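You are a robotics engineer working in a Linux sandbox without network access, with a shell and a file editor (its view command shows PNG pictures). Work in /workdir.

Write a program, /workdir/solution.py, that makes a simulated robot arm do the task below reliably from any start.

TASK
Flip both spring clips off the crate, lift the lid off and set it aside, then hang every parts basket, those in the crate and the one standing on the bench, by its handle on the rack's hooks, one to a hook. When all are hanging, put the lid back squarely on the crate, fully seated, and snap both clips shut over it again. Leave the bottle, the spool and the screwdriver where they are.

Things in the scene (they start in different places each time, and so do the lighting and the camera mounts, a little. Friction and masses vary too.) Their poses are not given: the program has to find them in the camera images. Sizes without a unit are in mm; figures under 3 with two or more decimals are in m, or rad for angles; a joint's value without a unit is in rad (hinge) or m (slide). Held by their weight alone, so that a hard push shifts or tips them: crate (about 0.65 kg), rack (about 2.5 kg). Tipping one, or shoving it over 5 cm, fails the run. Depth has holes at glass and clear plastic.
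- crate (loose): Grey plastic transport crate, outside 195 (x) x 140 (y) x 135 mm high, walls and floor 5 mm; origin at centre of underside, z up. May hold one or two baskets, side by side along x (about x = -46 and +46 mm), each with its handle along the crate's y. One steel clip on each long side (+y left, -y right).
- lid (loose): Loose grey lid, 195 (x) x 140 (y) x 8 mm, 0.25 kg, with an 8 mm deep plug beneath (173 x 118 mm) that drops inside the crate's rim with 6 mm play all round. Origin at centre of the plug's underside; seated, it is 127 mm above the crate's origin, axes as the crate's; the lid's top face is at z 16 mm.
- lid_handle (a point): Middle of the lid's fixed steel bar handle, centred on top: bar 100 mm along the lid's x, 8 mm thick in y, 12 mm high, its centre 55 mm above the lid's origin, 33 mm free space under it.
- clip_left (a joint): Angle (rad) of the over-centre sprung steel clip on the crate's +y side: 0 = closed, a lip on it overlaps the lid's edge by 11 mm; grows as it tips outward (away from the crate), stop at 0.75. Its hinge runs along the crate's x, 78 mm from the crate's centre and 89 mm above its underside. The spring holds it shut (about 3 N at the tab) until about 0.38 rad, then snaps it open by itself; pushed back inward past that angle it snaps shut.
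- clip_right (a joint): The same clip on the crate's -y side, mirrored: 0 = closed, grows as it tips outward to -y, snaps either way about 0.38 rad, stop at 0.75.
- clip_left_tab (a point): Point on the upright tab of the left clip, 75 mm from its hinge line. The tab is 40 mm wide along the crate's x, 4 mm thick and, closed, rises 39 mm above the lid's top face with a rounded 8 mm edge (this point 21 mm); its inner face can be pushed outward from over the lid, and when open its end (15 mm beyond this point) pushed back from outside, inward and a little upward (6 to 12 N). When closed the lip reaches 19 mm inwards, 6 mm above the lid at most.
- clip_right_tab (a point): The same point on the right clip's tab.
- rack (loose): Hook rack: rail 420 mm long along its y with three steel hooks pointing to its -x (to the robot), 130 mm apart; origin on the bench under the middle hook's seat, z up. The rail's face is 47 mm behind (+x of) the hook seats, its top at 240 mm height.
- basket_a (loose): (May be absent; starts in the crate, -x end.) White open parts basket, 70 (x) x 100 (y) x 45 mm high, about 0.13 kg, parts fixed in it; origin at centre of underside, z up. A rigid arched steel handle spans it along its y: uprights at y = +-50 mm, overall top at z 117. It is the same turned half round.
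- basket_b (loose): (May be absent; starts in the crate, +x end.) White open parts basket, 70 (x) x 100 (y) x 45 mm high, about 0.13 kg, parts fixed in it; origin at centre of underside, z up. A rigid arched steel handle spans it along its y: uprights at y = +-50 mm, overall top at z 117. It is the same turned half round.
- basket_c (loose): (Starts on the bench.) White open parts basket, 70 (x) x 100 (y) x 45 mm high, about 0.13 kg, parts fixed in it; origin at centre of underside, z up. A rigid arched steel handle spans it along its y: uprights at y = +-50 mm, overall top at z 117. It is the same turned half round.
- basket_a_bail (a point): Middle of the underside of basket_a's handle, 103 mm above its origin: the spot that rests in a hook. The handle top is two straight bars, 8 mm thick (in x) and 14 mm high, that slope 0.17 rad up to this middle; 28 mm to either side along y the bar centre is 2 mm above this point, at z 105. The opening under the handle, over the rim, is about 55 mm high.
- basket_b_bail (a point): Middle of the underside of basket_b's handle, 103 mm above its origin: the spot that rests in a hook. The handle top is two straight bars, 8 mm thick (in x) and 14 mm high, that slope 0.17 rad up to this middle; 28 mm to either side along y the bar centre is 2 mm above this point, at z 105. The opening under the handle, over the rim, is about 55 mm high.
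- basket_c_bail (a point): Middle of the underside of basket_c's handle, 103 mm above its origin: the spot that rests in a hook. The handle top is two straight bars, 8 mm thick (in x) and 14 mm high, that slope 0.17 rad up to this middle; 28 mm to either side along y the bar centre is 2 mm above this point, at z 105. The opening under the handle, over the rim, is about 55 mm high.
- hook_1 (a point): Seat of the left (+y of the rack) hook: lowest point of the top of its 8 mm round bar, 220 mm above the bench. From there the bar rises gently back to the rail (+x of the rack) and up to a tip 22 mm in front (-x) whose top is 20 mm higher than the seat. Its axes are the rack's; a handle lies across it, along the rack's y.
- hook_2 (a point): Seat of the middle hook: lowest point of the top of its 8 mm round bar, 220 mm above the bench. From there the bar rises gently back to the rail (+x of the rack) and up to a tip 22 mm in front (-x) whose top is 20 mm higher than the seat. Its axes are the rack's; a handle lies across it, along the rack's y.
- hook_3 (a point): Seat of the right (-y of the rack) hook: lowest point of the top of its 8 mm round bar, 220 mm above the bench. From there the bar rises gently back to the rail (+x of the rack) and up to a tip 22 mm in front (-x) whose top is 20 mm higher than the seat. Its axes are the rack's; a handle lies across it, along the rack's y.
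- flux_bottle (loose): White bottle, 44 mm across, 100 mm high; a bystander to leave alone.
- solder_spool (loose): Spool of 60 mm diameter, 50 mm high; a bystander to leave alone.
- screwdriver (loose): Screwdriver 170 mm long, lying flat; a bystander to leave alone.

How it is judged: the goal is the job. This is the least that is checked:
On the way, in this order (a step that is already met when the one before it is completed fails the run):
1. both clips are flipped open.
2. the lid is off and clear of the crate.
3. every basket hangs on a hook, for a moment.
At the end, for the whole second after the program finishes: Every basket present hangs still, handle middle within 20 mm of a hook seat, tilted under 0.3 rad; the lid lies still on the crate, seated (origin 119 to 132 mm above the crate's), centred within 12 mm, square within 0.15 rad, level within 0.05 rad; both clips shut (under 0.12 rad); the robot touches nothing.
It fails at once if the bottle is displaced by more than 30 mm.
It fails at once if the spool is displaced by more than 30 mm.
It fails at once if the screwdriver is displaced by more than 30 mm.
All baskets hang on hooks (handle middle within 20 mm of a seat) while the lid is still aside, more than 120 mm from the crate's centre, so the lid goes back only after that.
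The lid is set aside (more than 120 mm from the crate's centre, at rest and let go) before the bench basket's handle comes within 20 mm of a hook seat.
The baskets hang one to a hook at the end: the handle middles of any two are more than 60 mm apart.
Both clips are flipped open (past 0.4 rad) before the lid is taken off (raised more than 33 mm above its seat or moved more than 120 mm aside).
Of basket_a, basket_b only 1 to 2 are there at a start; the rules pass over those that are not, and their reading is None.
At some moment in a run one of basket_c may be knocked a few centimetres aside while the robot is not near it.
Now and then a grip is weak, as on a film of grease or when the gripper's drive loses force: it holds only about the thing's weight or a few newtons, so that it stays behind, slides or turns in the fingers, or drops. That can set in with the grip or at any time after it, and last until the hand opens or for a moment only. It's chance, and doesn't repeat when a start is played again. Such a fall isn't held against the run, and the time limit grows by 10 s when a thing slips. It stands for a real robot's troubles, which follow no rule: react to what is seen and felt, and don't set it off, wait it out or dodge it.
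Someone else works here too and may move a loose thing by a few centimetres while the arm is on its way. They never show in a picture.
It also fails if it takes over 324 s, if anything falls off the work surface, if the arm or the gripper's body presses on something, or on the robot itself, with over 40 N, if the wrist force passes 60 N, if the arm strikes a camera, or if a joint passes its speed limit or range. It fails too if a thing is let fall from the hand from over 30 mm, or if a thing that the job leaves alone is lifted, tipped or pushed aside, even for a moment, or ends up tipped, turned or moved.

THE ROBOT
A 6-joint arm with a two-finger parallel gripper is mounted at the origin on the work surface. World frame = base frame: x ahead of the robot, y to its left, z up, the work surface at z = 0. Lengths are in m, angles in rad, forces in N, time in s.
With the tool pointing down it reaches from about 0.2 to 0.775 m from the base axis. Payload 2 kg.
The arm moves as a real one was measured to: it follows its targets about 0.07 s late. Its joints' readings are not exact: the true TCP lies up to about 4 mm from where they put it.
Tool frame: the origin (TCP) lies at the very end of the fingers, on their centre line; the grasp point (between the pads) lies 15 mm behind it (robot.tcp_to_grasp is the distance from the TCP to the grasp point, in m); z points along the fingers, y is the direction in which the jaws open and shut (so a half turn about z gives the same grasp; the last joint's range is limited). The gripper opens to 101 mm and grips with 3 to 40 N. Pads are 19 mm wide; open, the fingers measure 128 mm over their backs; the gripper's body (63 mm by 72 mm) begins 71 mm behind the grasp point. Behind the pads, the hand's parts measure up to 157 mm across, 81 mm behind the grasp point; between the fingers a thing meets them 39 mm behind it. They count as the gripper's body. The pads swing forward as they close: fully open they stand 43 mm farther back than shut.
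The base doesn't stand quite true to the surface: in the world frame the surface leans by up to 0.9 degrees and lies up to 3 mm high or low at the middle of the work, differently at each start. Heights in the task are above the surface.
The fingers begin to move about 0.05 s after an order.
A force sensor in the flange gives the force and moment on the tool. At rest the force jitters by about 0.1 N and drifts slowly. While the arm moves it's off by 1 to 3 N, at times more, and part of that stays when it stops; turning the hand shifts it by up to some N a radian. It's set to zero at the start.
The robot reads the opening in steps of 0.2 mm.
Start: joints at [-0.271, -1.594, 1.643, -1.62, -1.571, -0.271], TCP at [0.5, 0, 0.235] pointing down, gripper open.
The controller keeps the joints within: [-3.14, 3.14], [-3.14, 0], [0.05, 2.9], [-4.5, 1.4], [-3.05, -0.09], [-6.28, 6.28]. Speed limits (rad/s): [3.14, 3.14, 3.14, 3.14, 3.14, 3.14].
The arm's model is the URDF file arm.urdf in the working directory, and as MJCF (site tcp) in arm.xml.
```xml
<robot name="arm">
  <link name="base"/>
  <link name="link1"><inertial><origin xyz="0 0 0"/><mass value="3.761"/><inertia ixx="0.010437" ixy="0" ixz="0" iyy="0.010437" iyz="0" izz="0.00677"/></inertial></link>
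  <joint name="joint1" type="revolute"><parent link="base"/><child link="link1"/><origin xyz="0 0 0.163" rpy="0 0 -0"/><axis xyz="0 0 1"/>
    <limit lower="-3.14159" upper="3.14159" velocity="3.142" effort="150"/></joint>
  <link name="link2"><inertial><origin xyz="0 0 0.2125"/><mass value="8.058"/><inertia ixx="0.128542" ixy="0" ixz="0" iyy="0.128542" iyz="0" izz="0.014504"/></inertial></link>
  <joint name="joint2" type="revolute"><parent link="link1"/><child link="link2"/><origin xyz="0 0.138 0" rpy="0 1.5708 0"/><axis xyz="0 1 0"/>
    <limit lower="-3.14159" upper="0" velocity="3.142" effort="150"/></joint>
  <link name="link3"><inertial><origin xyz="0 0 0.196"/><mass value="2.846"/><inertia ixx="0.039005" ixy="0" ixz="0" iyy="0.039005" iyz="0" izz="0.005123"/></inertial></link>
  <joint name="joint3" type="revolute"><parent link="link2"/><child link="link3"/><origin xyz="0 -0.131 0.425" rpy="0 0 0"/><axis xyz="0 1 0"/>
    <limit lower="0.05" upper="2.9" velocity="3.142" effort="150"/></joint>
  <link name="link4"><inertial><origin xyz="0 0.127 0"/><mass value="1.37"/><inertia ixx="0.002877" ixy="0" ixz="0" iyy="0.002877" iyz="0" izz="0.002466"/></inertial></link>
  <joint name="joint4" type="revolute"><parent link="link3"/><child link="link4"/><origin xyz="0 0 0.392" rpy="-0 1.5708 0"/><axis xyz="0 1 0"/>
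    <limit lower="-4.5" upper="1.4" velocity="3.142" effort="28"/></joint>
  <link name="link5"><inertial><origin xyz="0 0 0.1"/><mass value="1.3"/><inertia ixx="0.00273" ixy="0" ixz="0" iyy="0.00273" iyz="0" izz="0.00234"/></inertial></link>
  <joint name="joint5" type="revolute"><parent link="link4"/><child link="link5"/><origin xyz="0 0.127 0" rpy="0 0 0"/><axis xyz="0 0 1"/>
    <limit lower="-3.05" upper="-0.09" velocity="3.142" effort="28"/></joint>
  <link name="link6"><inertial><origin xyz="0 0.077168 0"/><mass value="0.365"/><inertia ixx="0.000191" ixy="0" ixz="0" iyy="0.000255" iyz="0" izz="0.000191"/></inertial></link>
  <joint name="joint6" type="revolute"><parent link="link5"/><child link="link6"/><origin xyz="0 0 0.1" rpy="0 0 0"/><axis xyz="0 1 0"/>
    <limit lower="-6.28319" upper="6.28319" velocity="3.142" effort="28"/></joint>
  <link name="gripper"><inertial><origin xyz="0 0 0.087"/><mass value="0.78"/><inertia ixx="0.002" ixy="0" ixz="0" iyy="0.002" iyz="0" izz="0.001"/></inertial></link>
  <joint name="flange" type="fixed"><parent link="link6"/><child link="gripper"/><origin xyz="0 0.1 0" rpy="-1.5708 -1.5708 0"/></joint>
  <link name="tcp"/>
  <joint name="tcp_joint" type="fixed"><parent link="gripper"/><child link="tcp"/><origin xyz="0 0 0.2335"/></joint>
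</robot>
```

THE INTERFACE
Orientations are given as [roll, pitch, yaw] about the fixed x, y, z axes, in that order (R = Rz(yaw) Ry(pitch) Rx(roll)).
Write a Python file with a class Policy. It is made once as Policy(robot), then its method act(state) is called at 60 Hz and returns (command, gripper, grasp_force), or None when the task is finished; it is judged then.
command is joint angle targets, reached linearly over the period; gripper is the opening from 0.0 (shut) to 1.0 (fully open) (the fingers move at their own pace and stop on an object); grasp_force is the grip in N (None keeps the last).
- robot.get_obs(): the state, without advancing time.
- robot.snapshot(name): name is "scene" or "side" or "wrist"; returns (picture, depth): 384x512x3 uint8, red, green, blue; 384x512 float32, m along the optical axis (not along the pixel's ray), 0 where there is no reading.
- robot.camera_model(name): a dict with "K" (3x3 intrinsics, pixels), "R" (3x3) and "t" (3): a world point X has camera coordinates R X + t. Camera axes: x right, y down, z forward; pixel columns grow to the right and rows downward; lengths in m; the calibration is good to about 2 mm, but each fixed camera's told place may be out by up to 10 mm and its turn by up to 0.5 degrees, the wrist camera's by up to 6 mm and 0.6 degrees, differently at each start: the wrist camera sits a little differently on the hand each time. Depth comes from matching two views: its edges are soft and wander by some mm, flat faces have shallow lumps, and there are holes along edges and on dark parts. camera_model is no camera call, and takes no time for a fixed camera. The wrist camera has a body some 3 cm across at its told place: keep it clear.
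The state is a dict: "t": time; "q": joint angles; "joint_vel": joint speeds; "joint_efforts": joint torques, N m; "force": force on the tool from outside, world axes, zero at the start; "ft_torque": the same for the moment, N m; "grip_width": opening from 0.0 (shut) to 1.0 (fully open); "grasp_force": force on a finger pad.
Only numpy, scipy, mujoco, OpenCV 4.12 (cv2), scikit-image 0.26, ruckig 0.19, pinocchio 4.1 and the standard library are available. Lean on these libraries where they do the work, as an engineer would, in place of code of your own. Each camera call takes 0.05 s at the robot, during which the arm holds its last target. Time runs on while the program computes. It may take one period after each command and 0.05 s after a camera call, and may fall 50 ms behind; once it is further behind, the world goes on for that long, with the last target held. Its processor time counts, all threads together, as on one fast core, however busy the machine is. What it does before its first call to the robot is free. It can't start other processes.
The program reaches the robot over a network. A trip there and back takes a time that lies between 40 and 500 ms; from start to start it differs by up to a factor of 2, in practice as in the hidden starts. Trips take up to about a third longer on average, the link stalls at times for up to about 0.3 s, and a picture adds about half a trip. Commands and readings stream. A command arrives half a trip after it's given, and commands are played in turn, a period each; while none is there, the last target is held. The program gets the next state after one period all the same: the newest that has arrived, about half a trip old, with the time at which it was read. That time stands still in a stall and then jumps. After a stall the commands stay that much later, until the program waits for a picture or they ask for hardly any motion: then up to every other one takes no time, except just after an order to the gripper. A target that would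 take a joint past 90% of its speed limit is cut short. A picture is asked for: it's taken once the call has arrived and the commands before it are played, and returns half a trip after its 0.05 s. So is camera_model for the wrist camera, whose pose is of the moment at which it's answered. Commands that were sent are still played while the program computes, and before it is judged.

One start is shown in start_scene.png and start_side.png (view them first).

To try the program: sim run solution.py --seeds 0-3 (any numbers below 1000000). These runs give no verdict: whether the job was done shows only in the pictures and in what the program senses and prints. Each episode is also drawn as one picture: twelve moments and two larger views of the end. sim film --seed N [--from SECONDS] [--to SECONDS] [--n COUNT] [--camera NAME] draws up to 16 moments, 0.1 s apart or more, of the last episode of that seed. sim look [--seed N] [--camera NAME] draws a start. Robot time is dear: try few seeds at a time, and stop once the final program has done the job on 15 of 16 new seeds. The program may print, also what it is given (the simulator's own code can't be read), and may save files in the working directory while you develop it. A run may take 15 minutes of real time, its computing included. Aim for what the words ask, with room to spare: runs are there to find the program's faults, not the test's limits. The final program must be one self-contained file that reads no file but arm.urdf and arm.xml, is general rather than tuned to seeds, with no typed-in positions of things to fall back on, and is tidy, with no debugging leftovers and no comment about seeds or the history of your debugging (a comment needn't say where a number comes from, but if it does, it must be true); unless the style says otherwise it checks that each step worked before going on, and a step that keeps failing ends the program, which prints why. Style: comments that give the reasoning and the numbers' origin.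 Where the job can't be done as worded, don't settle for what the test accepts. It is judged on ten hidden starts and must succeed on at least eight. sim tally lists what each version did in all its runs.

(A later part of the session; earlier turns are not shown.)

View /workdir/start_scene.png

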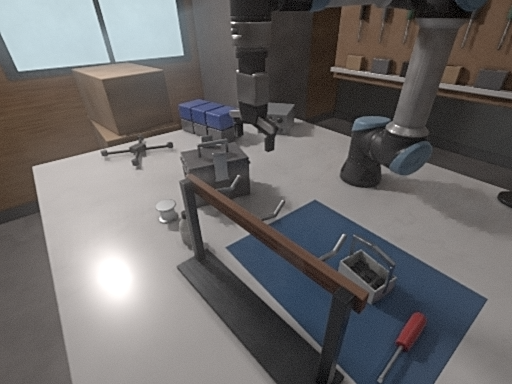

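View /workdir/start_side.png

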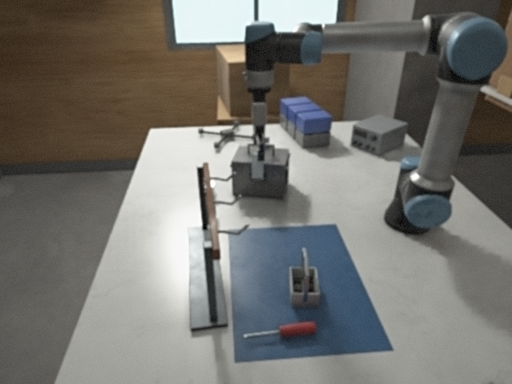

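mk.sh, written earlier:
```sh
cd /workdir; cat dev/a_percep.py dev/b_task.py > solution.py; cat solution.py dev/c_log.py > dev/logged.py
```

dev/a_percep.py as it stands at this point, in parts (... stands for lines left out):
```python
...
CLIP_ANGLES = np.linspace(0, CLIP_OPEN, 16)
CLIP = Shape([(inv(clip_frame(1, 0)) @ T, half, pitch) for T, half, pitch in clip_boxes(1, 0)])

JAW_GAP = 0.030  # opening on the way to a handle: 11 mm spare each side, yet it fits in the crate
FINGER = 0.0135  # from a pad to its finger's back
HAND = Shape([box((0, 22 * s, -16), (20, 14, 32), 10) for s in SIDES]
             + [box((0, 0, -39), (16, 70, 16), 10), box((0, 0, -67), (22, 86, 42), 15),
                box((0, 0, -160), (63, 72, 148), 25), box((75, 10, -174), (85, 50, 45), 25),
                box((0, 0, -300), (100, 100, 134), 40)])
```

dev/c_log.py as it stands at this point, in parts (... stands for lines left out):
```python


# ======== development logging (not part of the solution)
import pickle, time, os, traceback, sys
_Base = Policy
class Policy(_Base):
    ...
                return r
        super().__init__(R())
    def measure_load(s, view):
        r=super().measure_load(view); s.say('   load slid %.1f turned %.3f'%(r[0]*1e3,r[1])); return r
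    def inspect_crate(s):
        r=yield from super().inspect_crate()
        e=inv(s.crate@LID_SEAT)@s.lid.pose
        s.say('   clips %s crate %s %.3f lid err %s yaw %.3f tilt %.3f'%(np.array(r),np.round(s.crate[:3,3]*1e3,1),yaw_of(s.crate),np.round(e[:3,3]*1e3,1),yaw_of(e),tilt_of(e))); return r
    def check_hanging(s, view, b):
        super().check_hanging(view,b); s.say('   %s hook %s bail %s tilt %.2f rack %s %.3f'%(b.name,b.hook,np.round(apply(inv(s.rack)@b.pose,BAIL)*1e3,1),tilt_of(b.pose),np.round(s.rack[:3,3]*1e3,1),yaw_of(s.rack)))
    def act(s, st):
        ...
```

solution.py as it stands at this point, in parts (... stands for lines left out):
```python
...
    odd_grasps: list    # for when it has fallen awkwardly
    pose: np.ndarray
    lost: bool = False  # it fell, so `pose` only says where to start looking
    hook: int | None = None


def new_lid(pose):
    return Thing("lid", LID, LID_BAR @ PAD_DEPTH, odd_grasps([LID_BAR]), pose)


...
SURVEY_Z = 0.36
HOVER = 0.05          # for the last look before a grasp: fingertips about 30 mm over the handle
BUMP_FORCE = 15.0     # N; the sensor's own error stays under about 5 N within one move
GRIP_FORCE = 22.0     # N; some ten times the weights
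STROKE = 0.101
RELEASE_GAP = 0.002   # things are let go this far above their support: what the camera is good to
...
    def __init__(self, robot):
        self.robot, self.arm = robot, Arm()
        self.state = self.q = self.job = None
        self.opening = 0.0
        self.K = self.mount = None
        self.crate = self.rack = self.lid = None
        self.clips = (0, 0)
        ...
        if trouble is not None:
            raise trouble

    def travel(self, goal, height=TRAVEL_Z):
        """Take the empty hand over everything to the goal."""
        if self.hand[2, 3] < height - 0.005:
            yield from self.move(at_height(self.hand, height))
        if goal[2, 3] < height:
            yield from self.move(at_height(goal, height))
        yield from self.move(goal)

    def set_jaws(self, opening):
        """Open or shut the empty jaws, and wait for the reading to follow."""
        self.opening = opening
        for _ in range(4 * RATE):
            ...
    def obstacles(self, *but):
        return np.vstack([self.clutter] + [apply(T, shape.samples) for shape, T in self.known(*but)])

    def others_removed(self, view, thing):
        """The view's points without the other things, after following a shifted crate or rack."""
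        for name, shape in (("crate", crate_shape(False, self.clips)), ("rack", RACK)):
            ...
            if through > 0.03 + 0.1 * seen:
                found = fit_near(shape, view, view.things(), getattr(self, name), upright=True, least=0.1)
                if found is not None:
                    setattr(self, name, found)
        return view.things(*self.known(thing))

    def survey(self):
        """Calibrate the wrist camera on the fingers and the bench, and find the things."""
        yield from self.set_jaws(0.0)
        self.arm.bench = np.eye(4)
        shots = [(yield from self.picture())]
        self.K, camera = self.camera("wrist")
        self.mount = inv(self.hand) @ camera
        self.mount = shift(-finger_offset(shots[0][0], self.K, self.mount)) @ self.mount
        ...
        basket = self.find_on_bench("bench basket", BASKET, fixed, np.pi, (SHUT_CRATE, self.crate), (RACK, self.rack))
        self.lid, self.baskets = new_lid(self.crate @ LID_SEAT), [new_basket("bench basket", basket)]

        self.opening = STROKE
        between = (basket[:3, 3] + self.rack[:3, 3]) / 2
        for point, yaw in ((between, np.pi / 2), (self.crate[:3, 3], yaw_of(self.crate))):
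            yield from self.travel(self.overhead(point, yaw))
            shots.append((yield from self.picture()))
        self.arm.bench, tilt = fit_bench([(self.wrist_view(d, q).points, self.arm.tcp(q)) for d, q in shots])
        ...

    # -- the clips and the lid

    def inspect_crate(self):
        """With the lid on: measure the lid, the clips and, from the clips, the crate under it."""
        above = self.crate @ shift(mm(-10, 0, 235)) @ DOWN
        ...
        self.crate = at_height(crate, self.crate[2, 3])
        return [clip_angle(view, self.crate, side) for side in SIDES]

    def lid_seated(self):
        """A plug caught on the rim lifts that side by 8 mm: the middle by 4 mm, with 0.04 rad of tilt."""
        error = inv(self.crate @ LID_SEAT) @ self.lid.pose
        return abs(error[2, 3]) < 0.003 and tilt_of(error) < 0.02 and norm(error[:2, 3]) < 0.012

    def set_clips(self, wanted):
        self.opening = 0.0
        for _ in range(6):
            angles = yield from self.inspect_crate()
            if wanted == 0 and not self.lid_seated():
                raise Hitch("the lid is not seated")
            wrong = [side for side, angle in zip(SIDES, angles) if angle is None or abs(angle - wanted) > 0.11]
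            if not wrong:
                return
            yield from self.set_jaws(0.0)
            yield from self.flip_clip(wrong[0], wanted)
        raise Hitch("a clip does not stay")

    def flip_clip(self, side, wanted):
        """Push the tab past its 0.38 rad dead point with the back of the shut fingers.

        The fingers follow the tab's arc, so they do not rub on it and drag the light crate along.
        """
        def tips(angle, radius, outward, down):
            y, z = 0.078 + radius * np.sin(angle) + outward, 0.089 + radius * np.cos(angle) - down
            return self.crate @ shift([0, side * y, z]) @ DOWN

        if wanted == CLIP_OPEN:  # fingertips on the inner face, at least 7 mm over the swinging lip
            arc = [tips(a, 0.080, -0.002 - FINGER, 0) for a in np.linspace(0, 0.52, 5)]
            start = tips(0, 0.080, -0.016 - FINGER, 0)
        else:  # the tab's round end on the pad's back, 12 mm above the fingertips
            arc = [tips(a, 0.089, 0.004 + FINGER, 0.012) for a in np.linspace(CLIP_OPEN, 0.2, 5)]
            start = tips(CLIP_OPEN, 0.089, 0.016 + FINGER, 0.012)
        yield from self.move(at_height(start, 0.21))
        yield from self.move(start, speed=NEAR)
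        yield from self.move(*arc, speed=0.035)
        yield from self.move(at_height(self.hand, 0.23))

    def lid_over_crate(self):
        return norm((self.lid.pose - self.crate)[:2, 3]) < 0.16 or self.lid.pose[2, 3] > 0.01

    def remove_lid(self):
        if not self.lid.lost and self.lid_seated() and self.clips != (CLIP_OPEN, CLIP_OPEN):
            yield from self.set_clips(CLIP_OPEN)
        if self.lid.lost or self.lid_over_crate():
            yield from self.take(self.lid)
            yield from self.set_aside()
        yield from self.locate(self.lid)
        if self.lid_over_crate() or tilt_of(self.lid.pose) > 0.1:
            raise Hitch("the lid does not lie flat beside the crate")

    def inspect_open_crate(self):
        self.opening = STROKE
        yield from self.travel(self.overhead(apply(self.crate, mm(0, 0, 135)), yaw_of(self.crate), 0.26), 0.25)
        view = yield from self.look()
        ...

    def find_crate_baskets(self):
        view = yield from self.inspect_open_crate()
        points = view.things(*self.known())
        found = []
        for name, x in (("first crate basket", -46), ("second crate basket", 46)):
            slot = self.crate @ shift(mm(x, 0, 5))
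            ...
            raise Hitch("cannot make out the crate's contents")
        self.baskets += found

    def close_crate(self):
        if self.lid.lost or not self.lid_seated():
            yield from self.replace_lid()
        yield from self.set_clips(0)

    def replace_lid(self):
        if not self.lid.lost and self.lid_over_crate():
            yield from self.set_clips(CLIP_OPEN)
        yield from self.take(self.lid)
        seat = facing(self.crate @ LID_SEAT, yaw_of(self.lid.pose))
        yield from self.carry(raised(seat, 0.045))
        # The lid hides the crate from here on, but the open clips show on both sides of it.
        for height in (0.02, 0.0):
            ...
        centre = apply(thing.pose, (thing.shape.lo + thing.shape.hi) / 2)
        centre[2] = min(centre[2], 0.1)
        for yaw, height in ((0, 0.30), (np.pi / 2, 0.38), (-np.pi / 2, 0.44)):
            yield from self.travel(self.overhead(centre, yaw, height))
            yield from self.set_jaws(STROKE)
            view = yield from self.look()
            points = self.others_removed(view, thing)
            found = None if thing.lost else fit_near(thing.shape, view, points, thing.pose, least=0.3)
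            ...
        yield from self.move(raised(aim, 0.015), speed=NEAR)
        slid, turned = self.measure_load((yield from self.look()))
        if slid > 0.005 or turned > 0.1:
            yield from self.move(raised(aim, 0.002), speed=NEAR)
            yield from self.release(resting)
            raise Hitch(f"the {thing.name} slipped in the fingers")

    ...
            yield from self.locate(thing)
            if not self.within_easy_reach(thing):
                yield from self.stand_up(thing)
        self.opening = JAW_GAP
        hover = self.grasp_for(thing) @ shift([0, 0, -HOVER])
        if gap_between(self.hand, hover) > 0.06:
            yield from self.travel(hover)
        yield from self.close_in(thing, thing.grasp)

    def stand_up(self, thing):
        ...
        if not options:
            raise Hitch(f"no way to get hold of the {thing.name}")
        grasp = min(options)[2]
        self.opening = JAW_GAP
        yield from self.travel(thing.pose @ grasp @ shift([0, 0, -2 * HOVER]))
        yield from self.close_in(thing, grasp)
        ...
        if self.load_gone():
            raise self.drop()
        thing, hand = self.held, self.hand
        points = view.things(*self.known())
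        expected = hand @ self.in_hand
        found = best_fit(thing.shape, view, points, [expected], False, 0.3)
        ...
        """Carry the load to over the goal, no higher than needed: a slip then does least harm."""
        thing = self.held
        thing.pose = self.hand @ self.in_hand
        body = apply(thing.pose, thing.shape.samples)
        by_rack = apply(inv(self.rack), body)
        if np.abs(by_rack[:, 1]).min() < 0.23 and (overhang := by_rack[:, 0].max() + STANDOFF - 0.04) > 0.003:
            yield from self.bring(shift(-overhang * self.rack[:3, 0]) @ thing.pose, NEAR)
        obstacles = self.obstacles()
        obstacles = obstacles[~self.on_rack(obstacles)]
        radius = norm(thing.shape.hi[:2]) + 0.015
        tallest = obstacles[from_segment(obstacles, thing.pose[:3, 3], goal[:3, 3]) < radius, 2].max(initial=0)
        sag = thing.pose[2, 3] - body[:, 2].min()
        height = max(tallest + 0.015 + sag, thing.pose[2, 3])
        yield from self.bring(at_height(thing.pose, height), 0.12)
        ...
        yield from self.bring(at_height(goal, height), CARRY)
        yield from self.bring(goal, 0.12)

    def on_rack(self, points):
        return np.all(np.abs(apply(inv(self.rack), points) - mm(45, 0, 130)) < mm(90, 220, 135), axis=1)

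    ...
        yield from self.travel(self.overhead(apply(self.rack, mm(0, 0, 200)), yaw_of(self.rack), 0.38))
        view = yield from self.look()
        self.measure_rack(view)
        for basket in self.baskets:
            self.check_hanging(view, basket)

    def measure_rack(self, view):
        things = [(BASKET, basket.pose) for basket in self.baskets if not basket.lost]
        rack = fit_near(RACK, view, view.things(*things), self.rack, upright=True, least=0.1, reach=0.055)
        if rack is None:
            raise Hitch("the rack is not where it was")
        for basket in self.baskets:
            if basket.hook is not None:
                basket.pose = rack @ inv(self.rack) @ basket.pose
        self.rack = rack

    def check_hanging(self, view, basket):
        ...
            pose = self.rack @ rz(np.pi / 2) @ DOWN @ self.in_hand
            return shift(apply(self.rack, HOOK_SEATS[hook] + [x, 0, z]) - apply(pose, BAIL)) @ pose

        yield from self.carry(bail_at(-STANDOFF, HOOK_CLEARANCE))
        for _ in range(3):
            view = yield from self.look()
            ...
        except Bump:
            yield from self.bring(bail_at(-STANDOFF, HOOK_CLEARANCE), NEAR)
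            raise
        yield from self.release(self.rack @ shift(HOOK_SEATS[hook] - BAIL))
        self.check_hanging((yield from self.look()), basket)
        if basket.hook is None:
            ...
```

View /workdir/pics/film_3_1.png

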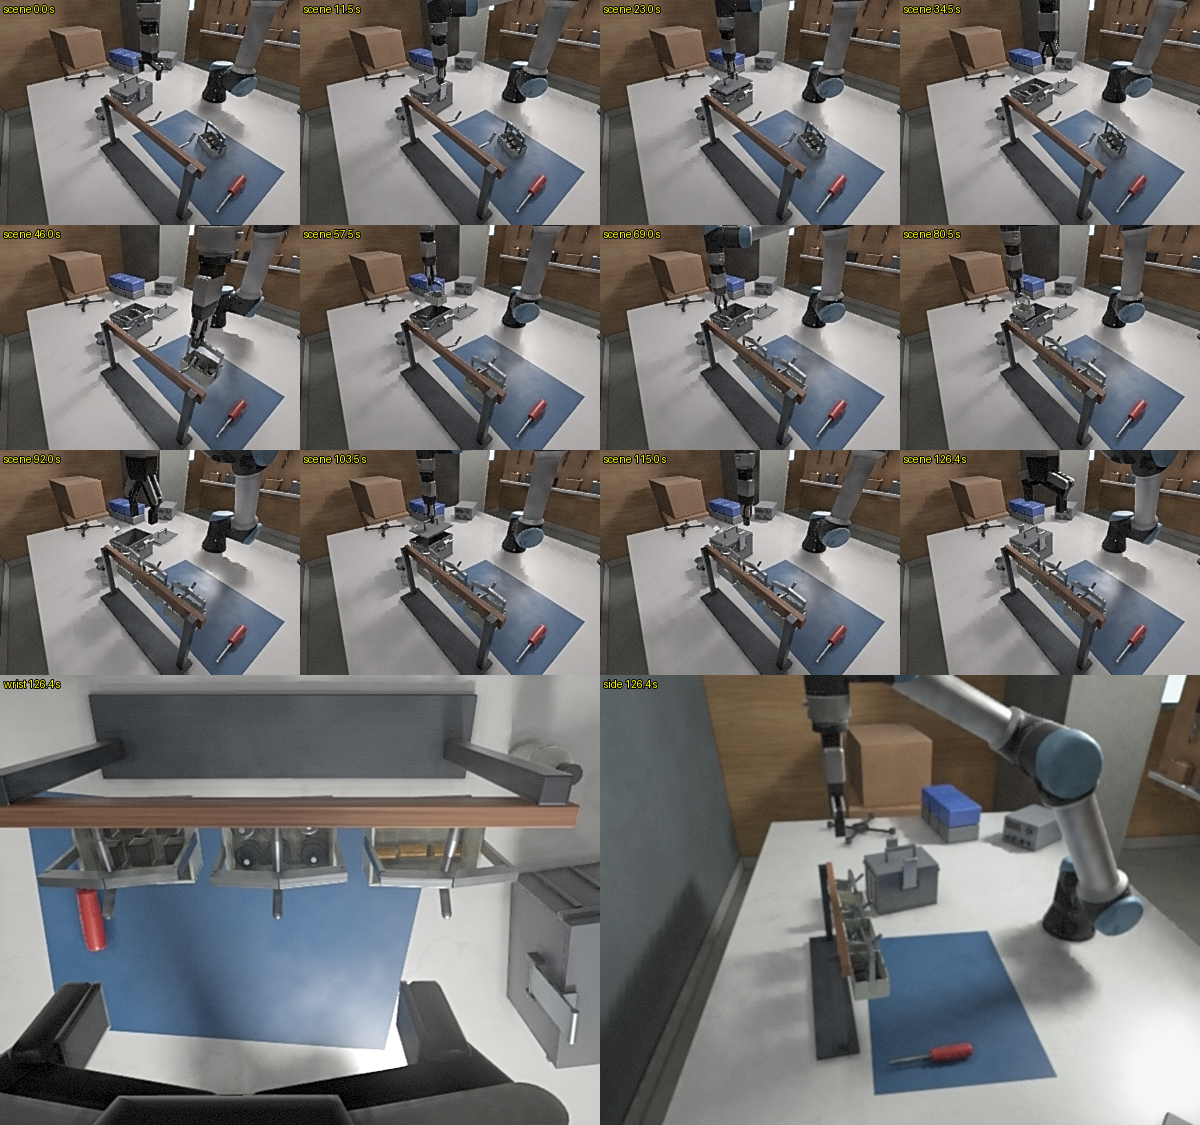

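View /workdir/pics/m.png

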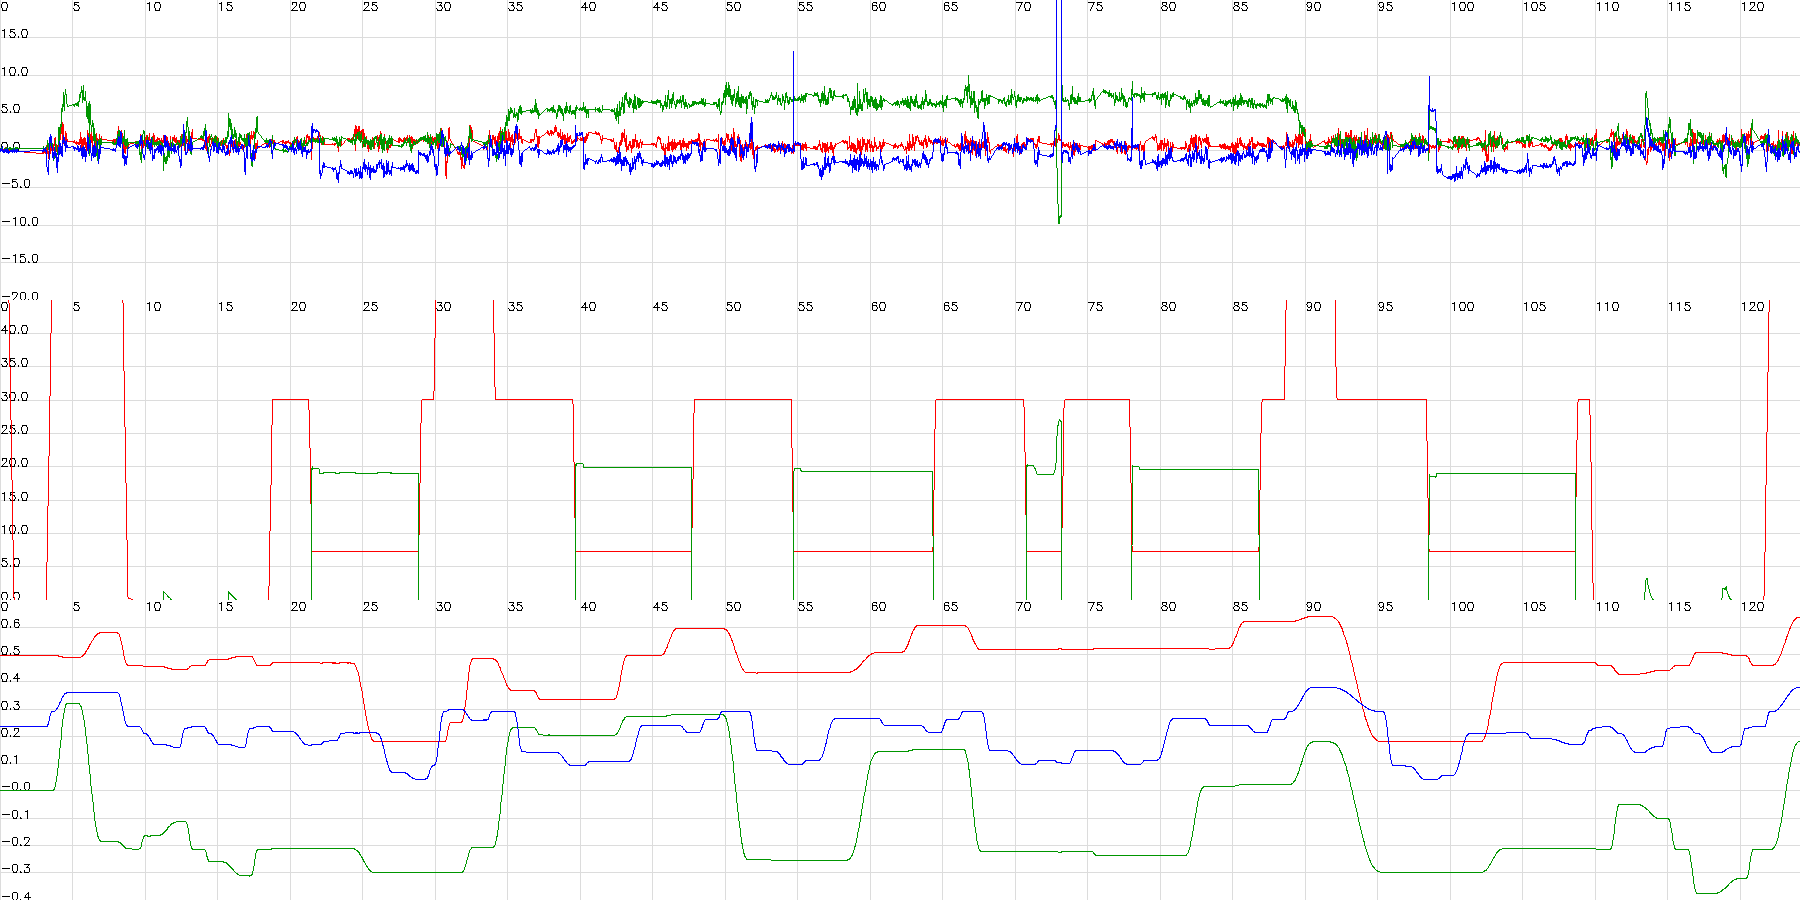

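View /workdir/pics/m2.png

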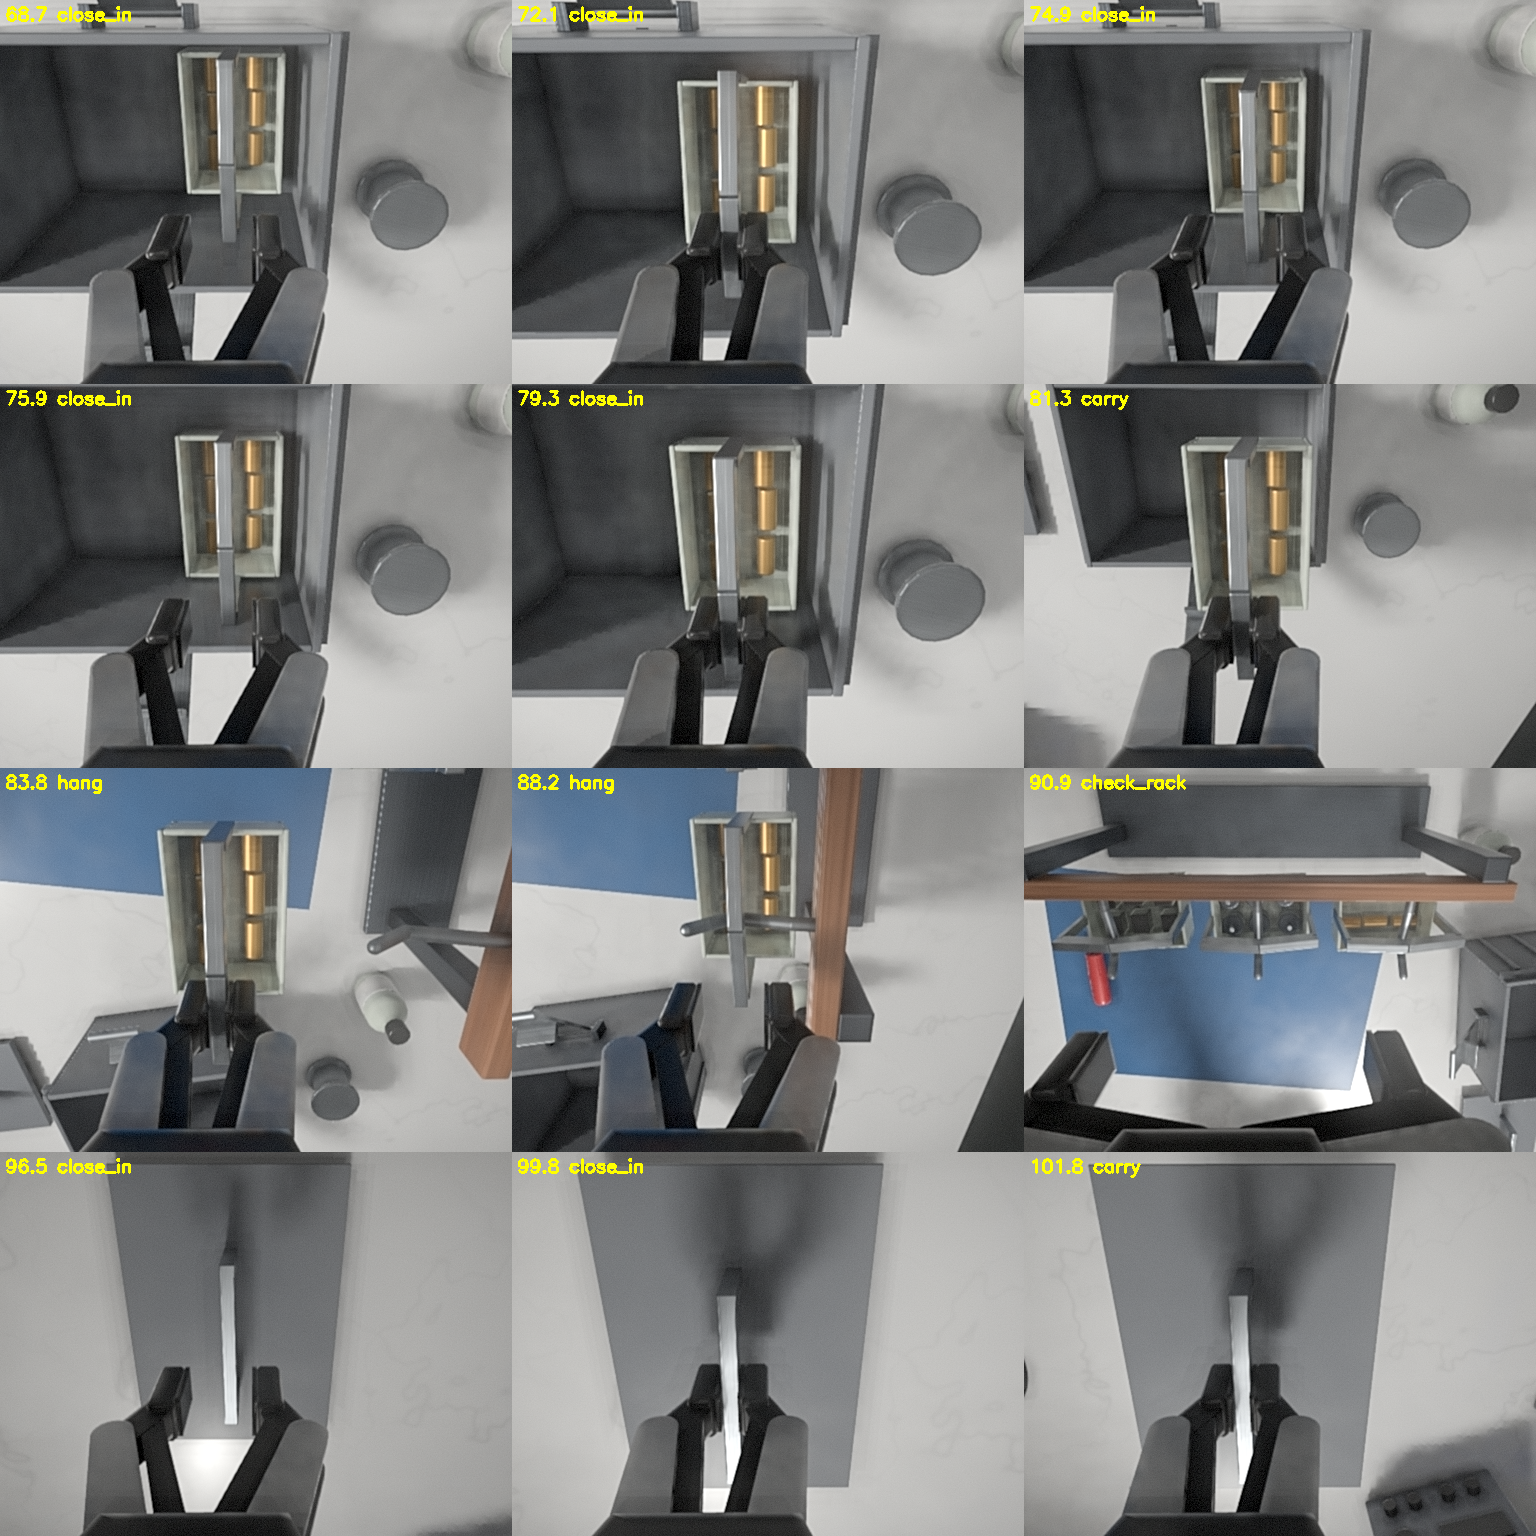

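```bash
cd /workdir; cat > dev/ed.py <<'E'
def edit(fn, pairs):
    s=open(fn).read()
    for a,b in pairs:
        assert s.count(a)==1,(s.count(a),a)
        s=s.replace(a,b)
    open(fn,'w').write(s)
def between(fn,a,b,new):
    s=open(fn).read(); assert s.count(a)==1,(s.count(a),a); i=s.index(a); j=s.index(b,i) if b else len(s)
    open(fn,'w').write(s[:i]+new+s[j:])
E
python - <<'E'
import sys; sys.path.insert(0,'dev')
from ed import *
edit('dev/a_percep.py',[("JAW_GAP = 0.030  # opening on the way to a handle: 11 mm spare each side, yet it fits in the crate","JAW_GAP = 0.022  # opening on the way to a handle: 7 mm spare each side, and it fits by the crate's wall"),
("box((0, 22 * s, -16)","box((0, 18 * s, -16)"),("(16, 70, 16)","(16, 62, 16)"),("(22, 86, 42)","(22, 78, 42)")])
f='dev/b_task.py'
edit(f,[
("GRIP_FORCE = 22.0     # N; some ten times the weights","GRIP_FORCE = 16.0     # N; over six times the lid's weight, yet a jammed load slips well below the wrist's 60 N"),
('''    def travel(self, goal, height=TRAVEL_Z):
        """Take the empty hand over everything to the goal."""
        if self.hand[2, 3] < height - 0.005:
            yield from self.move(at_height(self.hand, height))
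''','''    def travel(self, goal, opening, height=TRAVEL_Z):
        """Take the empty hand over everything to the goal; the jaws move only once it is clear."""
        if self.hand[2, 3] < height - 0.005:
            yield from self.move(at_height(self.hand, height))
        self.opening = opening
'''),
('''        yield from self.move(goal)

    def set_jaws''','''        yield from self.move(goal)
        yield from self.set_jaws(opening)

    def set_jaws'''),
("self.opening = 0.0\n        self.K","self.opening = STROKE\n        self.K"),
('''        yield from self.set_jaws(0.0)
        self.arm.bench = np.eye(4)
''','''        self.arm.bench = np.eye(4)
        yield from self.travel(at_height(self.hand, SURVEY_Z), 0.0)
'''),
("        self.opening = STROKE\n        between","        between"),
("self.travel(self.overhead(point, yaw))","self.travel(self.overhead(point, yaw), STROKE)"),
("                    setattr(self, name, found)\n","                    self.update_support(name, found)\n"),
('''    def others_removed(''','''    def update_support(self, name, pose):
        """Set the pose of the "crate" or the "rack"; the baskets in or on it have moved with it."""
        before = getattr(self, name)
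        for basket in self.baskets:
            if basket.hook is not None if name == "rack" else basket is not self.held and self.over_crate(basket, 0.08):
                basket.pose = pose @ inv(before) @ basket.pose
        setattr(self, name, pose)

    def over_crate(self, thing, within):
        return norm((thing.pose - self.crate)[:2, 3]) < within

    def others_removed('''),
("        self.opening = STROKE\n        centre","        centre"),
("""            yield from self.travel(self.overhead(centre, yaw, height))
            yield from self.set_jaws(STROKE)
""","""            yield from self.travel(self.overhead(centre, yaw, height), STROKE)
"""),
("""            yield from self.move(raised(aim, 0.002), speed=NEAR)
""","""            spare = thing.lowest(thing.pose) - thing.lowest(resting) - RELEASE_GAP
            yield from self.move(raised(self.hand, -np.clip(spare, 0, 0.015)), speed=NEAR)
"""),
("""    hook: int | None = None
""","""    hook: int | None = None

    def lowest(self, pose):
        return apply(pose, self.shape.samples)[:, 2].min()
"""),
("""        self.opening = JAW_GAP
        hover =""","        hover ="),
("yield from self.travel(hover)\n","yield from self.travel(hover, JAW_GAP)\n"),
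("""        self.opening = JAW_GAP
        yield from self.travel(thing.pose @ grasp @ shift([0, 0, -2 * HOVER]))""","""        yield from self.travel(thing.pose @ grasp @ shift([0, 0, -2 * HOVER]), JAW_GAP)"""),
("""        self.opening = STROKE
        yield from self.travel(self.overhead(apply(self.rack, mm(0, 0, 200)), yaw_of(self.rack), 0.38))""",
"""        yield from self.travel(self.overhead(apply(self.rack, mm(0, 0, 200)), yaw_of(self.rack), 0.38), STROKE)"""),
("""        for basket in self.baskets:
            if basket.hook is not None:
                basket.pose = rack @ inv(self.rack) @ basket.pose
        self.rack = rack
""","""        self.update_support("rack", rack)
"""),
])
between(f,"    def inspect_crate(self):","    def flip_clip",'''    def lid_seated(self):
        """A plug caught on the rim lifts that side by 8 mm: the middle by 4 mm, with 0.04 rad of tilt."""
        error = inv(self.crate @ LID_SEAT) @ self.lid.pose
        return not self.lid.lost and abs(error[2, 3]) < 0.003 and tilt_of(error) < 0.02

    def lid_aside(self):
        lid = self.lid
        return not lid.lost and not self.over_crate(lid, 0.16) and lid.pose[2, 3] < 0.01 and tilt_of(lid.pose) < 0.1

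    def inspect_crate(self):
        """Measure the crate, with its lid seated or aside; returns the clips' angles and the view."""
        above = self.crate @ shift(mm(-10, 0, 235)) @ DOWN
        height = 0.23 if gap_between(self.hand, above) < 0.2 else TRAVEL_Z
        yield from self.travel(above, STROKE if self.lid_aside() else 0.0, height)
        view = yield from self.look()
        if self.lid_aside():
            crate = fit_near(crate_shape(False, self.clips), view, view.things(), self.crate, upright=True)
            if crate is None:
                raise Hitch("the crate is not where it was")
        else:  # a seated lid is within its 6 mm of play of the crate, near enough to find the clips
            lid = fit_near(LID, view, view.things(), self.lid.pose, least=0.3)
            self.lid.lost = lid is None
            if lid is not None:
                self.lid.pose = facing(lid, yaw_of(self.crate))
            if not self.lid_seated():
                raise Hitch("the lid is not seated")
            crate = at_height(levelled(self.lid.pose), self.crate[2, 3])
        angles = [clip_angle(view, crate, side) for side in SIDES]
        if None in angles:
            raise Hitch("cannot make out the clips")
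        self.clips = tuple(CLIP_OPEN if angle > CLIP_OPEN / 2 else 0 for angle in angles)
        if not self.lid_aside():
            points = view.things((LID, self.lid.pose))
            crate = refine(crate_shape(False, self.clips), crate, points, view.eye, True, 3000)
        self.update_support("crate", at_height(crate, self.crate[2, 3]))
        return [clip_angle(view, self.crate, side) for side in SIDES], view

    def set_clips(self, wanted):
        for _ in range(6):
            angles, _ = yield from self.inspect_crate()
            wrong = [side for side, angle in zip(SIDES, angles) if angle is None or abs(angle - wanted) > 0.11]
            if not wrong:
                return
            yield from self.set_jaws(0.0)
            yield from self.flip_clip(wrong[0], wanted)
        raise Hitch("a clip does not stay")

''')
between(f,"    def lid_over_crate(self):","        points = view.things(*self.known())\n        found = []",'''    def remove_lid(self):
        if not self.lid_aside():
            yield from self.take(self.lid)
            yield from self.set_aside()
        yield from self.locate(self.lid)
        if not self.lid_aside():
            raise Hitch("the lid does not lie flat beside the crate")

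    def find_crate_baskets(self):
        _, view = yield from self.inspect_crate()
''')
between(f,"    def close_crate(self):","        yield from self.take(self.lid)\n        seat",'''    def close_crate(self):
        if self.lid.lost:
            yield from self.locate(self.lid)
        if not self.lid_seated():
            yield from self.replace_lid()
        yield from self.set_clips(0)

    def replace_lid(self):
        if self.lid_aside():
            yield from self.set_clips(CLIP_OPEN)  # finds the crate afresh, and reopens a clip knocked shut
''')
between(f,"        body = apply(thing.pose, thing.shape.samples)\n","        obstacles = self.obstacles()\n","""        yield from self.leave_rack()
""")
edit(f,[("sag = thing.pose[2, 3] - body[:, 2].min()","sag = thing.pose[2, 3] - thing.lowest(thing.pose)"),
("    def on_rack(self",'''    def leave_rack(self):
        """Draw a load that is under or on the hooks straight out to the front."""
        thing = self.held
        body = apply(inv(self.rack) @ thing.pose, thing.shape.samples)
        overhang = body[:, 0].max() + STANDOFF - 0.04
        if overhang < 0.003 or np.abs(body[:, 1]).min() > 0.215 or self.over_crate(thing, 0.12):
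            return
        if body[:, 2].max() > 0.2:  # threaded on a hook
            bail = apply(inv(self.rack) @ thing.pose, BAIL)
            yield from self.bring(raised(thing.pose, HOOK_SEATS[0][2] + HOOK_CLEARANCE - bail[2]), NEAR)
        yield from self.bring(shift(-overhang * self.rack[:3, 0]) @ thing.pose, NEAR)

    def on_rack(self''')])
between(f,"        yield from self.carry(bail_at(-STANDOFF","        yield from self.release(self.rack @",'''        def line_up(x):
            """Look at load and rack, and correct, until the bail is at x and high enough for the tip."""
            for _ in range(3):
                view = yield from self.look()
                self.measure_load(view)
                self.measure_rack(view)
                if tilt_of(basket.pose) > 0.5 or apply(self.in_hand, BAIL)[0] < 0.017:
                    raise Hitch("the basket has slipped too far in the fingers to go on a hook")
                error = gap_between(basket.pose, bail_at(x, HOOK_CLEARANCE))
                yield from self.bring(bail_at(x, HOOK_CLEARANCE), NEAR)
                if error < 0.01:
                    return
            raise Hitch("cannot line the basket up with its hook")

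        yield from self.carry(bail_at(-STANDOFF, HOOK_CLEARANCE))
        yield from line_up(-STANDOFF)
        # A handle 8 mm thick comes to rest 4 mm behind and 2 mm above the bottom of the hook's vee.
        yield from self.bring(bail_at(0.004, HOOK_CLEARANCE), 0.08)
        yield from line_up(0.004)
        yield from self.bring(bail_at(0.004, 0.002 + RELEASE_GAP), 0.035)
''')
edit('dev/c_log.py',[("%(np.array(r),","%(np.array(r[0]),"),
("r=super().measure_load(view); s.say(","r=super().measure_load(view)\n        if r[0]>.0015 or r[1]>.02: s.say("),
("tilt_of(e))); return r","tilt_of(e)))\n        return r"),("r[1])); return r","r[1]))\n        return r"),
("import pickle, time","np.set_printoptions(suppress=True)\nimport pickle, time")])
E
sh dev/mk.sh; sim run dev/logged.py --seeds 2-5
```

```text
seed 2: ran (120.41 s, 5.9 s of it while the program computed)
  peaks (forces smoothed over 0.04 s; joint_speed as a share of its limit): {'wrist_N': 6.54, 'joint_speed': 0.63}; upsets: ['rack was moved 19 mm at 40.9 s', 'basket_c knocked at 50.1 s']
  printed:
    [  7.5 s] survey: ok
    [  9.4 s]    clips [0. 0.] crate [ 454.5 -257.4   -0.1] -0.243 lid err [ 0.4  1.  -0.7] yaw -0.001 tilt 0.001
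    [ 13.7 s]    clips [0.75 0.  ] crate [ 454.1 -257.4   -0.1] -0.240 lid err [ 0.7  0.8 -0.6] yaw -0.002 tilt 0.001
    [ 18.1 s]    clips [0.75 0.7 ] crate [ 453.6 -257.    -0.1] -0.243 lid err [ 1.5  1.  -0.9] yaw -0.009 tilt 0.001
    [ 18.1 s] open the clips: ok
    [ 31.2 s] set the lid aside: ok
    [ 32.5 s]    clips [0.75 0.7 ] crate [ 454.7 -257.3   -0.1] -0.244 lid err [-240.4  -52.4 -128. ] yaw 0.002 tilt 0.002
    [ 32.5 s] look into the crate: ok
    [ 48.9 s]    bench basket hook 0 bail [  4.  129.6 222.3] tilt 0.05 rack [604.1 181.6  -0. ] 0.041
    [ 48.9 s] hang the bench basket: ok
    [ 66.3 s]    first crate basket hook 1 bail [  4.2   0.3 221.9] tilt 0.05 rack [606.2 182.1  -0.2] 0.040
    [ 66.3 s] hang the first crate basket: ok
    [ 82.6 s]    second crate basket hook 2 bail [   4.  -130.   222.1] tilt 0.06 rack [608.1 182.4  -0.4] 0.042
    [ 82.6 s] hang the second crate basket: ok
    [ 85.3 s]    bench basket hook 0 bail [  3.7 129.6 222.3] tilt 0.05 rack [604.4 183.4   0.1] 0.039
    [ 85.3 s]    first crate basket hook 1 bail [  4.6   0.4 221.9] tilt 0.05 rack [604.4 183.4   0.1] 0.039
    [ 85.3 s]    second crate basket hook 2 bail [   4.4 -130.1  222.1] tilt 0.05 rack [604.4 183.4   0.1] 0.039
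    [ 85.3 s] look over the rack: ok
    [ 88.9 s]    clips [0.75 0.7 ] crate [ 454.7 -257.3   -0.1] -0.245 lid err [-240.3  -52.6 -128. ] yaw 0.003 tilt 0.002
    [104.8 s]    clips [0.75 0.75] crate [ 453.7 -257.    -0.1] -0.244 lid err [ 1.8  0.2 -0.7] yaw 0.008 tilt 0.001
    [110.0 s]    clips [0.   0.75] crate [ 454.2 -257.1   -0.1] -0.248 lid err [ 1.1  0.2 -0.7] yaw 0.008 tilt 0.001
    [115.3 s]    clips [0. 0.] crate [ 454.6 -257.1   -0.1] -0.245 lid err [ 0.8  0.3 -0.6] yaw 0.003 tilt 0.001
    [115.3 s] close the crate: ok
    [118.5 s]    bench basket hook 0 bail [  3.8 129.3 222.3] tilt 0.05 rack [604.4 183.3   0.1] 0.039
    [118.5 s]    first crate basket hook 1 bail [  4.5   0.4 221.9] tilt 0.05 rack [604.4 183.3   0.1] 0.039
    [118.5 s]    second crate basket hook 2 bail [   4.6 -129.9  222.1] tilt 0.05 rack [604.4 183.3   0.1] 0.039
    [118.5 s] look over the rack: ok
    [118.5 s] done: 3 baskets hang, the lid is seated and both clips are shut
    /workdir/data/run_2205636.pkl
seed 3: ran (104.42 s, 4.93 s of it while the program computed)
  peaks (forces smoothed over 0.04 s; joint_speed as a share of its limit): {'wrist_N': 7.48, 'joint_speed': 0.63}; upsets: ['basket_c knocked at 34.3 s', 'rack was moved 25 mm at 35.3 s']
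  printed:
    [  7.2 s] survey: ok
    [  9.1 s]    clips [0. 0.] crate [ 444.  -261.8   -0.2] 0.035 lid err [ 0.1  1.  -0.8] yaw -0.001 tilt 0.001
    [ 13.4 s]    clips [0.75 0.  ] crate [ 443.7 -261.9   -0.2] 0.038 lid err [ 0.6  0.7 -0.8] yaw -0.024 tilt 0.002
    [ 17.8 s]    clips [0.75 0.7 ] crate [ 443.2 -261.8   -0.2] 0.034 lid err [ 0.8  1.  -0.9] yaw -0.006 tilt 0.002
    [ 17.8 s] open the clips: ok
    [ 30.6 s] set the lid aside: ok
    [ 32.3 s]    clips [0.7 0.7] crate [ 444.4 -261.8   -0.2] 0.033 lid err [-152.7 -210.3 -126.5] yaw -0.002 tilt 0.001
    [ 32.3 s] look into the crate: ok
    [ 49.9 s]    bench basket hook 0 bail [  4.  129.8 222.3] tilt 0.06 rack [564.2 239.7  -0.6] -0.052
    [ 49.9 s] hang the bench basket: ok
    [ 67.9 s]    second crate basket hook 1 bail [  3.9   0.  222. ] tilt 0.06 rack [566.1 240.   -0.9] -0.051
    [ 67.9 s] hang the second crate basket: ok
    [ 70.3 s]    bench basket hook 0 bail [  4.3 129.5 222.2] tilt 0.05 rack [564.7 241.5  -0.1] -0.049
    [ 70.3 s]    second crate basket hook 1 bail [  4.4  -0.2 221.8] tilt 0.05 rack [564.7 241.5  -0.1] -0.049
    [ 70.3 s] look over the rack: ok
    [ 73.5 s]    clips [0.7 0.7] crate [ 444.3 -261.8   -0.2] 0.033 lid err [-152.7 -210.2 -126.5] yaw -0.003 tilt 0.001
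    [ 89.3 s]    clips [0.7 0.7] crate [ 443.3 -261.7   -0.2] 0.033 lid err [ 0.2  0.5 -0.8] yaw -0.007 tilt 0.002
    [ 94.5 s]    clips [0.  0.7] crate [ 443.6 -261.6   -0.2] 0.032 lid err [-0.1  0.4 -0.7] yaw -0.000 tilt 0.001
    [ 99.7 s]    clips [0. 0.] crate [ 443.9 -261.8   -0.2] 0.035 lid err [-0.8  0.8 -0.8] yaw -0.003 tilt 0.002
    [ 99.7 s] close the crate: ok
    [102.6 s]    bench basket hook 0 bail [  4.6 129.2 222.3] tilt 0.05 rack [564.7 241.2  -0.2] -0.049
    [102.6 s]    second crate basket hook 1 bail [  4.5  -0.2 222. ] tilt 0.05 rack [564.7 241.2  -0.2] -0.049
    [102.6 s] look over the rack: ok
    [102.6 s] done: 2 baskets hang, the lid is seated and both clips are shut
    /workdir/data/run_2205366.pkl
seed 4: ran (122.81 s, 5.33 s of it while the program computed)
  peaks (forces smoothed over 0.04 s; joint_speed as a share of its limit): {'wrist_N': 5.94, 'joint_speed': 0.63}
  printed:
    [  8.1 s] survey: ok
    [ 10.2 s]    clips [0. 0.] crate [ 495.2 -242.3    0.4] -0.242 lid err [ 0.7  1.1 -0.3] yaw -0.005 tilt 0.001
    [ 14.6 s]    clips [0.75 0.  ] crate [ 495.2 -242.     0.4] -0.239 lid err [ 0.7  0.4 -0.3] yaw 0.008 tilt 0.001
    [ 19.1 s]    clips [0.75 0.75] crate [ 494.7 -241.9    0.4] -0.243 lid err [ 1.1  1.  -0.3] yaw -0.001 tilt 0.001
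    [ 19.1 s] open the clips: ok
    [ 23.9 s]    load slid 15.0 turned 0.012
    [ 25.2 s] set the lid aside: the lid slipped in the fingers
    [ 38.3 s] set the lid aside: ok
    [ 39.7 s]    clips [0.75 0.75] crate [ 495.4 -242.2    0.4] -0.241 lid err [-242.6   -6.8 -128.2] yaw 0.007 tilt 0.001
    [ 39.7 s] look into the crate: ok
    [ 55.6 s]    bench basket hook 0 bail [  3.8 129.9 222.3] tilt 0.05 rack [599.2 216.6   0.7] -0.078
    [ 55.6 s] hang the bench basket: ok
    [ 74.3 s]    second crate basket hook 1 bail [  3.9   0.3 222.1] tilt 0.04 rack [599.9 216.6   0.4] -0.080
    [ 74.3 s] hang the second crate basket: ok
    [ 76.9 s]    bench basket hook 0 bail [  4.2 129.9 222.9] tilt 0.05 rack [598.9 218.2  -0. ] -0.080
    [ 76.9 s]    second crate basket hook 1 bail [  4.   -0.3 222.5] tilt 0.05 rack [598.9 218.2  -0. ] -0.080
    [ 76.9 s] look over the rack: ok
    [ 80.5 s]    clips [0.75 0.75] crate [ 495.3 -242.2    0.4] -0.242 lid err [-242.6   -6.8 -128.2] yaw 0.008 tilt 0.001
    [ 86.5 s]    load slid 15.0 turned 0.002
    [ 87.8 s] close the crate: the lid slipped in the fingers
    [ 90.3 s]    clips [0.75 0.75] crate [ 495.3 -242.2    0.4] -0.242 lid err [-241.1   -5.5 -128. ] yaw 0.000 tilt 0.002
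    [106.8 s]    clips [0.75 0.75] crate [ 494.8 -242.     0.4] -0.242 lid err [ 0.3  0.2 -0.3] yaw 0.001 tilt 0.001
    [112.2 s]    clips [0.   0.75] crate [ 495.  -242.2    0.4] -0.243 lid err [-0.3  0.5 -0.3] yaw 0.003 tilt 0.001
    [117.5 s]    clips [0. 0.] crate [ 495.4 -242.1    0.4] -0.239 lid err [-0.7  0.3 -0.3] yaw -0.001 tilt 0.002
    [117.5 s] close the crate: ok
    [121.0 s]    bench basket hook 0 bail [  4.1 129.8 222.7] tilt 0.05 rack [598.9 218.    0. ] -0.081
    [121.0 s]    second crate basket hook 1 bail [  3.8  -0.2 222.3] tilt 0.02 rack [598.9 218.    0. ] -0.081
    [121.0 s] look over the rack: ok
    [121.0 s] done: 2 baskets hang, the lid is seated and both clips are shut
    /workdir/data/run_2205854.pkl
seed 5: ran (103.04 s, 4.92 s of it while the program computed)
  peaks (forces smoothed over 0.04 s; joint_speed as a share of its limit): {'wrist_N': 6.84, 'joint_speed': 0.63}; upsets: ['basket_c knocked at 20.0 s']
  printed:
    [  7.3 s] survey: ok
    [  9.3 s]    clips [0. 0.] crate [ 486.8 -221.5    0. ] -0.137 lid err [ 0.4  1.  -0.5] yaw 0.005 tilt 0.001
    [ 13.6 s]    clips [0.75 0.  ] crate [ 486.4 -221.5    0. ] -0.135 lid err [ 0.8 -0.6 -0.5] yaw 0.007 tilt 0.002
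    [ 18.0 s]    clips [0.75 0.75] crate [ 486.4 -221.5    0. ] -0.136 lid err [ 0.6  1.  -0.5] yaw -0.003 tilt 0.001
    [ 18.0 s] open the clips: ok
    [ 31.2 s] set the lid aside: ok
    [ 32.5 s]    clips [0.75 0.7 ] crate [ 487.  -221.7    0. ] -0.136 lid err [-246.7  -32.5 -127.9] yaw 0.006 tilt 0.002
    [ 32.5 s] look into the crate: ok
    [ 48.8 s]    bench basket hook 0 bail [  4.  129.2 222.4] tilt 0.06 rack [593.4 176.3   0.3] -0.104
    [ 48.8 s] hang the bench basket: ok
    [ 66.5 s]    second crate basket hook 1 bail [  3.9   0.1 222.1] tilt 0.05 rack [595.7 176.3  -0.1] -0.103
    [ 66.5 s] hang the second crate basket: ok
    [ 69.0 s]    bench basket hook 0 bail [  4.8 129.3 222.7] tilt 0.05 rack [594.2 178.5   0. ] -0.103
    [ 69.0 s]    second crate basket hook 1 bail [  4.7  -0.3 222.3] tilt 0.05 rack [594.2 178.5   0. ] -0.103
    [ 69.0 s] look over the rack: ok
    [ 72.0 s]    clips [0.75 0.75] crate [ 487.  -221.7    0. ] -0.135 lid err [-246.7  -32.2 -127.9] yaw 0.005 tilt 0.002
    [ 88.0 s]    clips [0.75 0.75] crate [ 486.1 -221.5    0. ] -0.134 lid err [ 0.2  0.4 -0.5] yaw -0.002 tilt 0.002
    [ 93.2 s]    clips [0.   0.75] crate [ 486.7 -221.5    0. ] -0.139 lid err [-0.3  0.7 -0.5] yaw -0.001 tilt 0.002
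    [ 98.5 s]    clips [0. 0.] crate [ 486.8 -221.5    0. ] -0.137 lid err [-0.6  0.7 -0.5] yaw -0.005 tilt 0.001
    [ 98.5 s] close the crate: ok
    [101.2 s]    bench basket hook 0 bail [  4.7 129.  222.6] tilt 0.05 rack [594.2 178.2   0. ] -0.104
    [101.2 s]    second crate basket hook 1 bail [  4.5  -0.1 222.4] tilt 0.06 rack [594.2 178.2   0. ] -0.104
    [101.2 s] look over the rack: ok
    [101.2 s] done: 2 baskets hang, the lid is seated and both clips are shut
    /workdir/data/run_2205305.pkl
seed 2 drawn, picture: /workdir/pics/film_7_2.png
seed 3 drawn, picture: /workdir/pics/film_7_3.png
seed 4 drawn, picture: /workdir/pics/film_7_4.png
seed 5 drawn, picture: /workdir/pics/film_7_5.png
4 run
```

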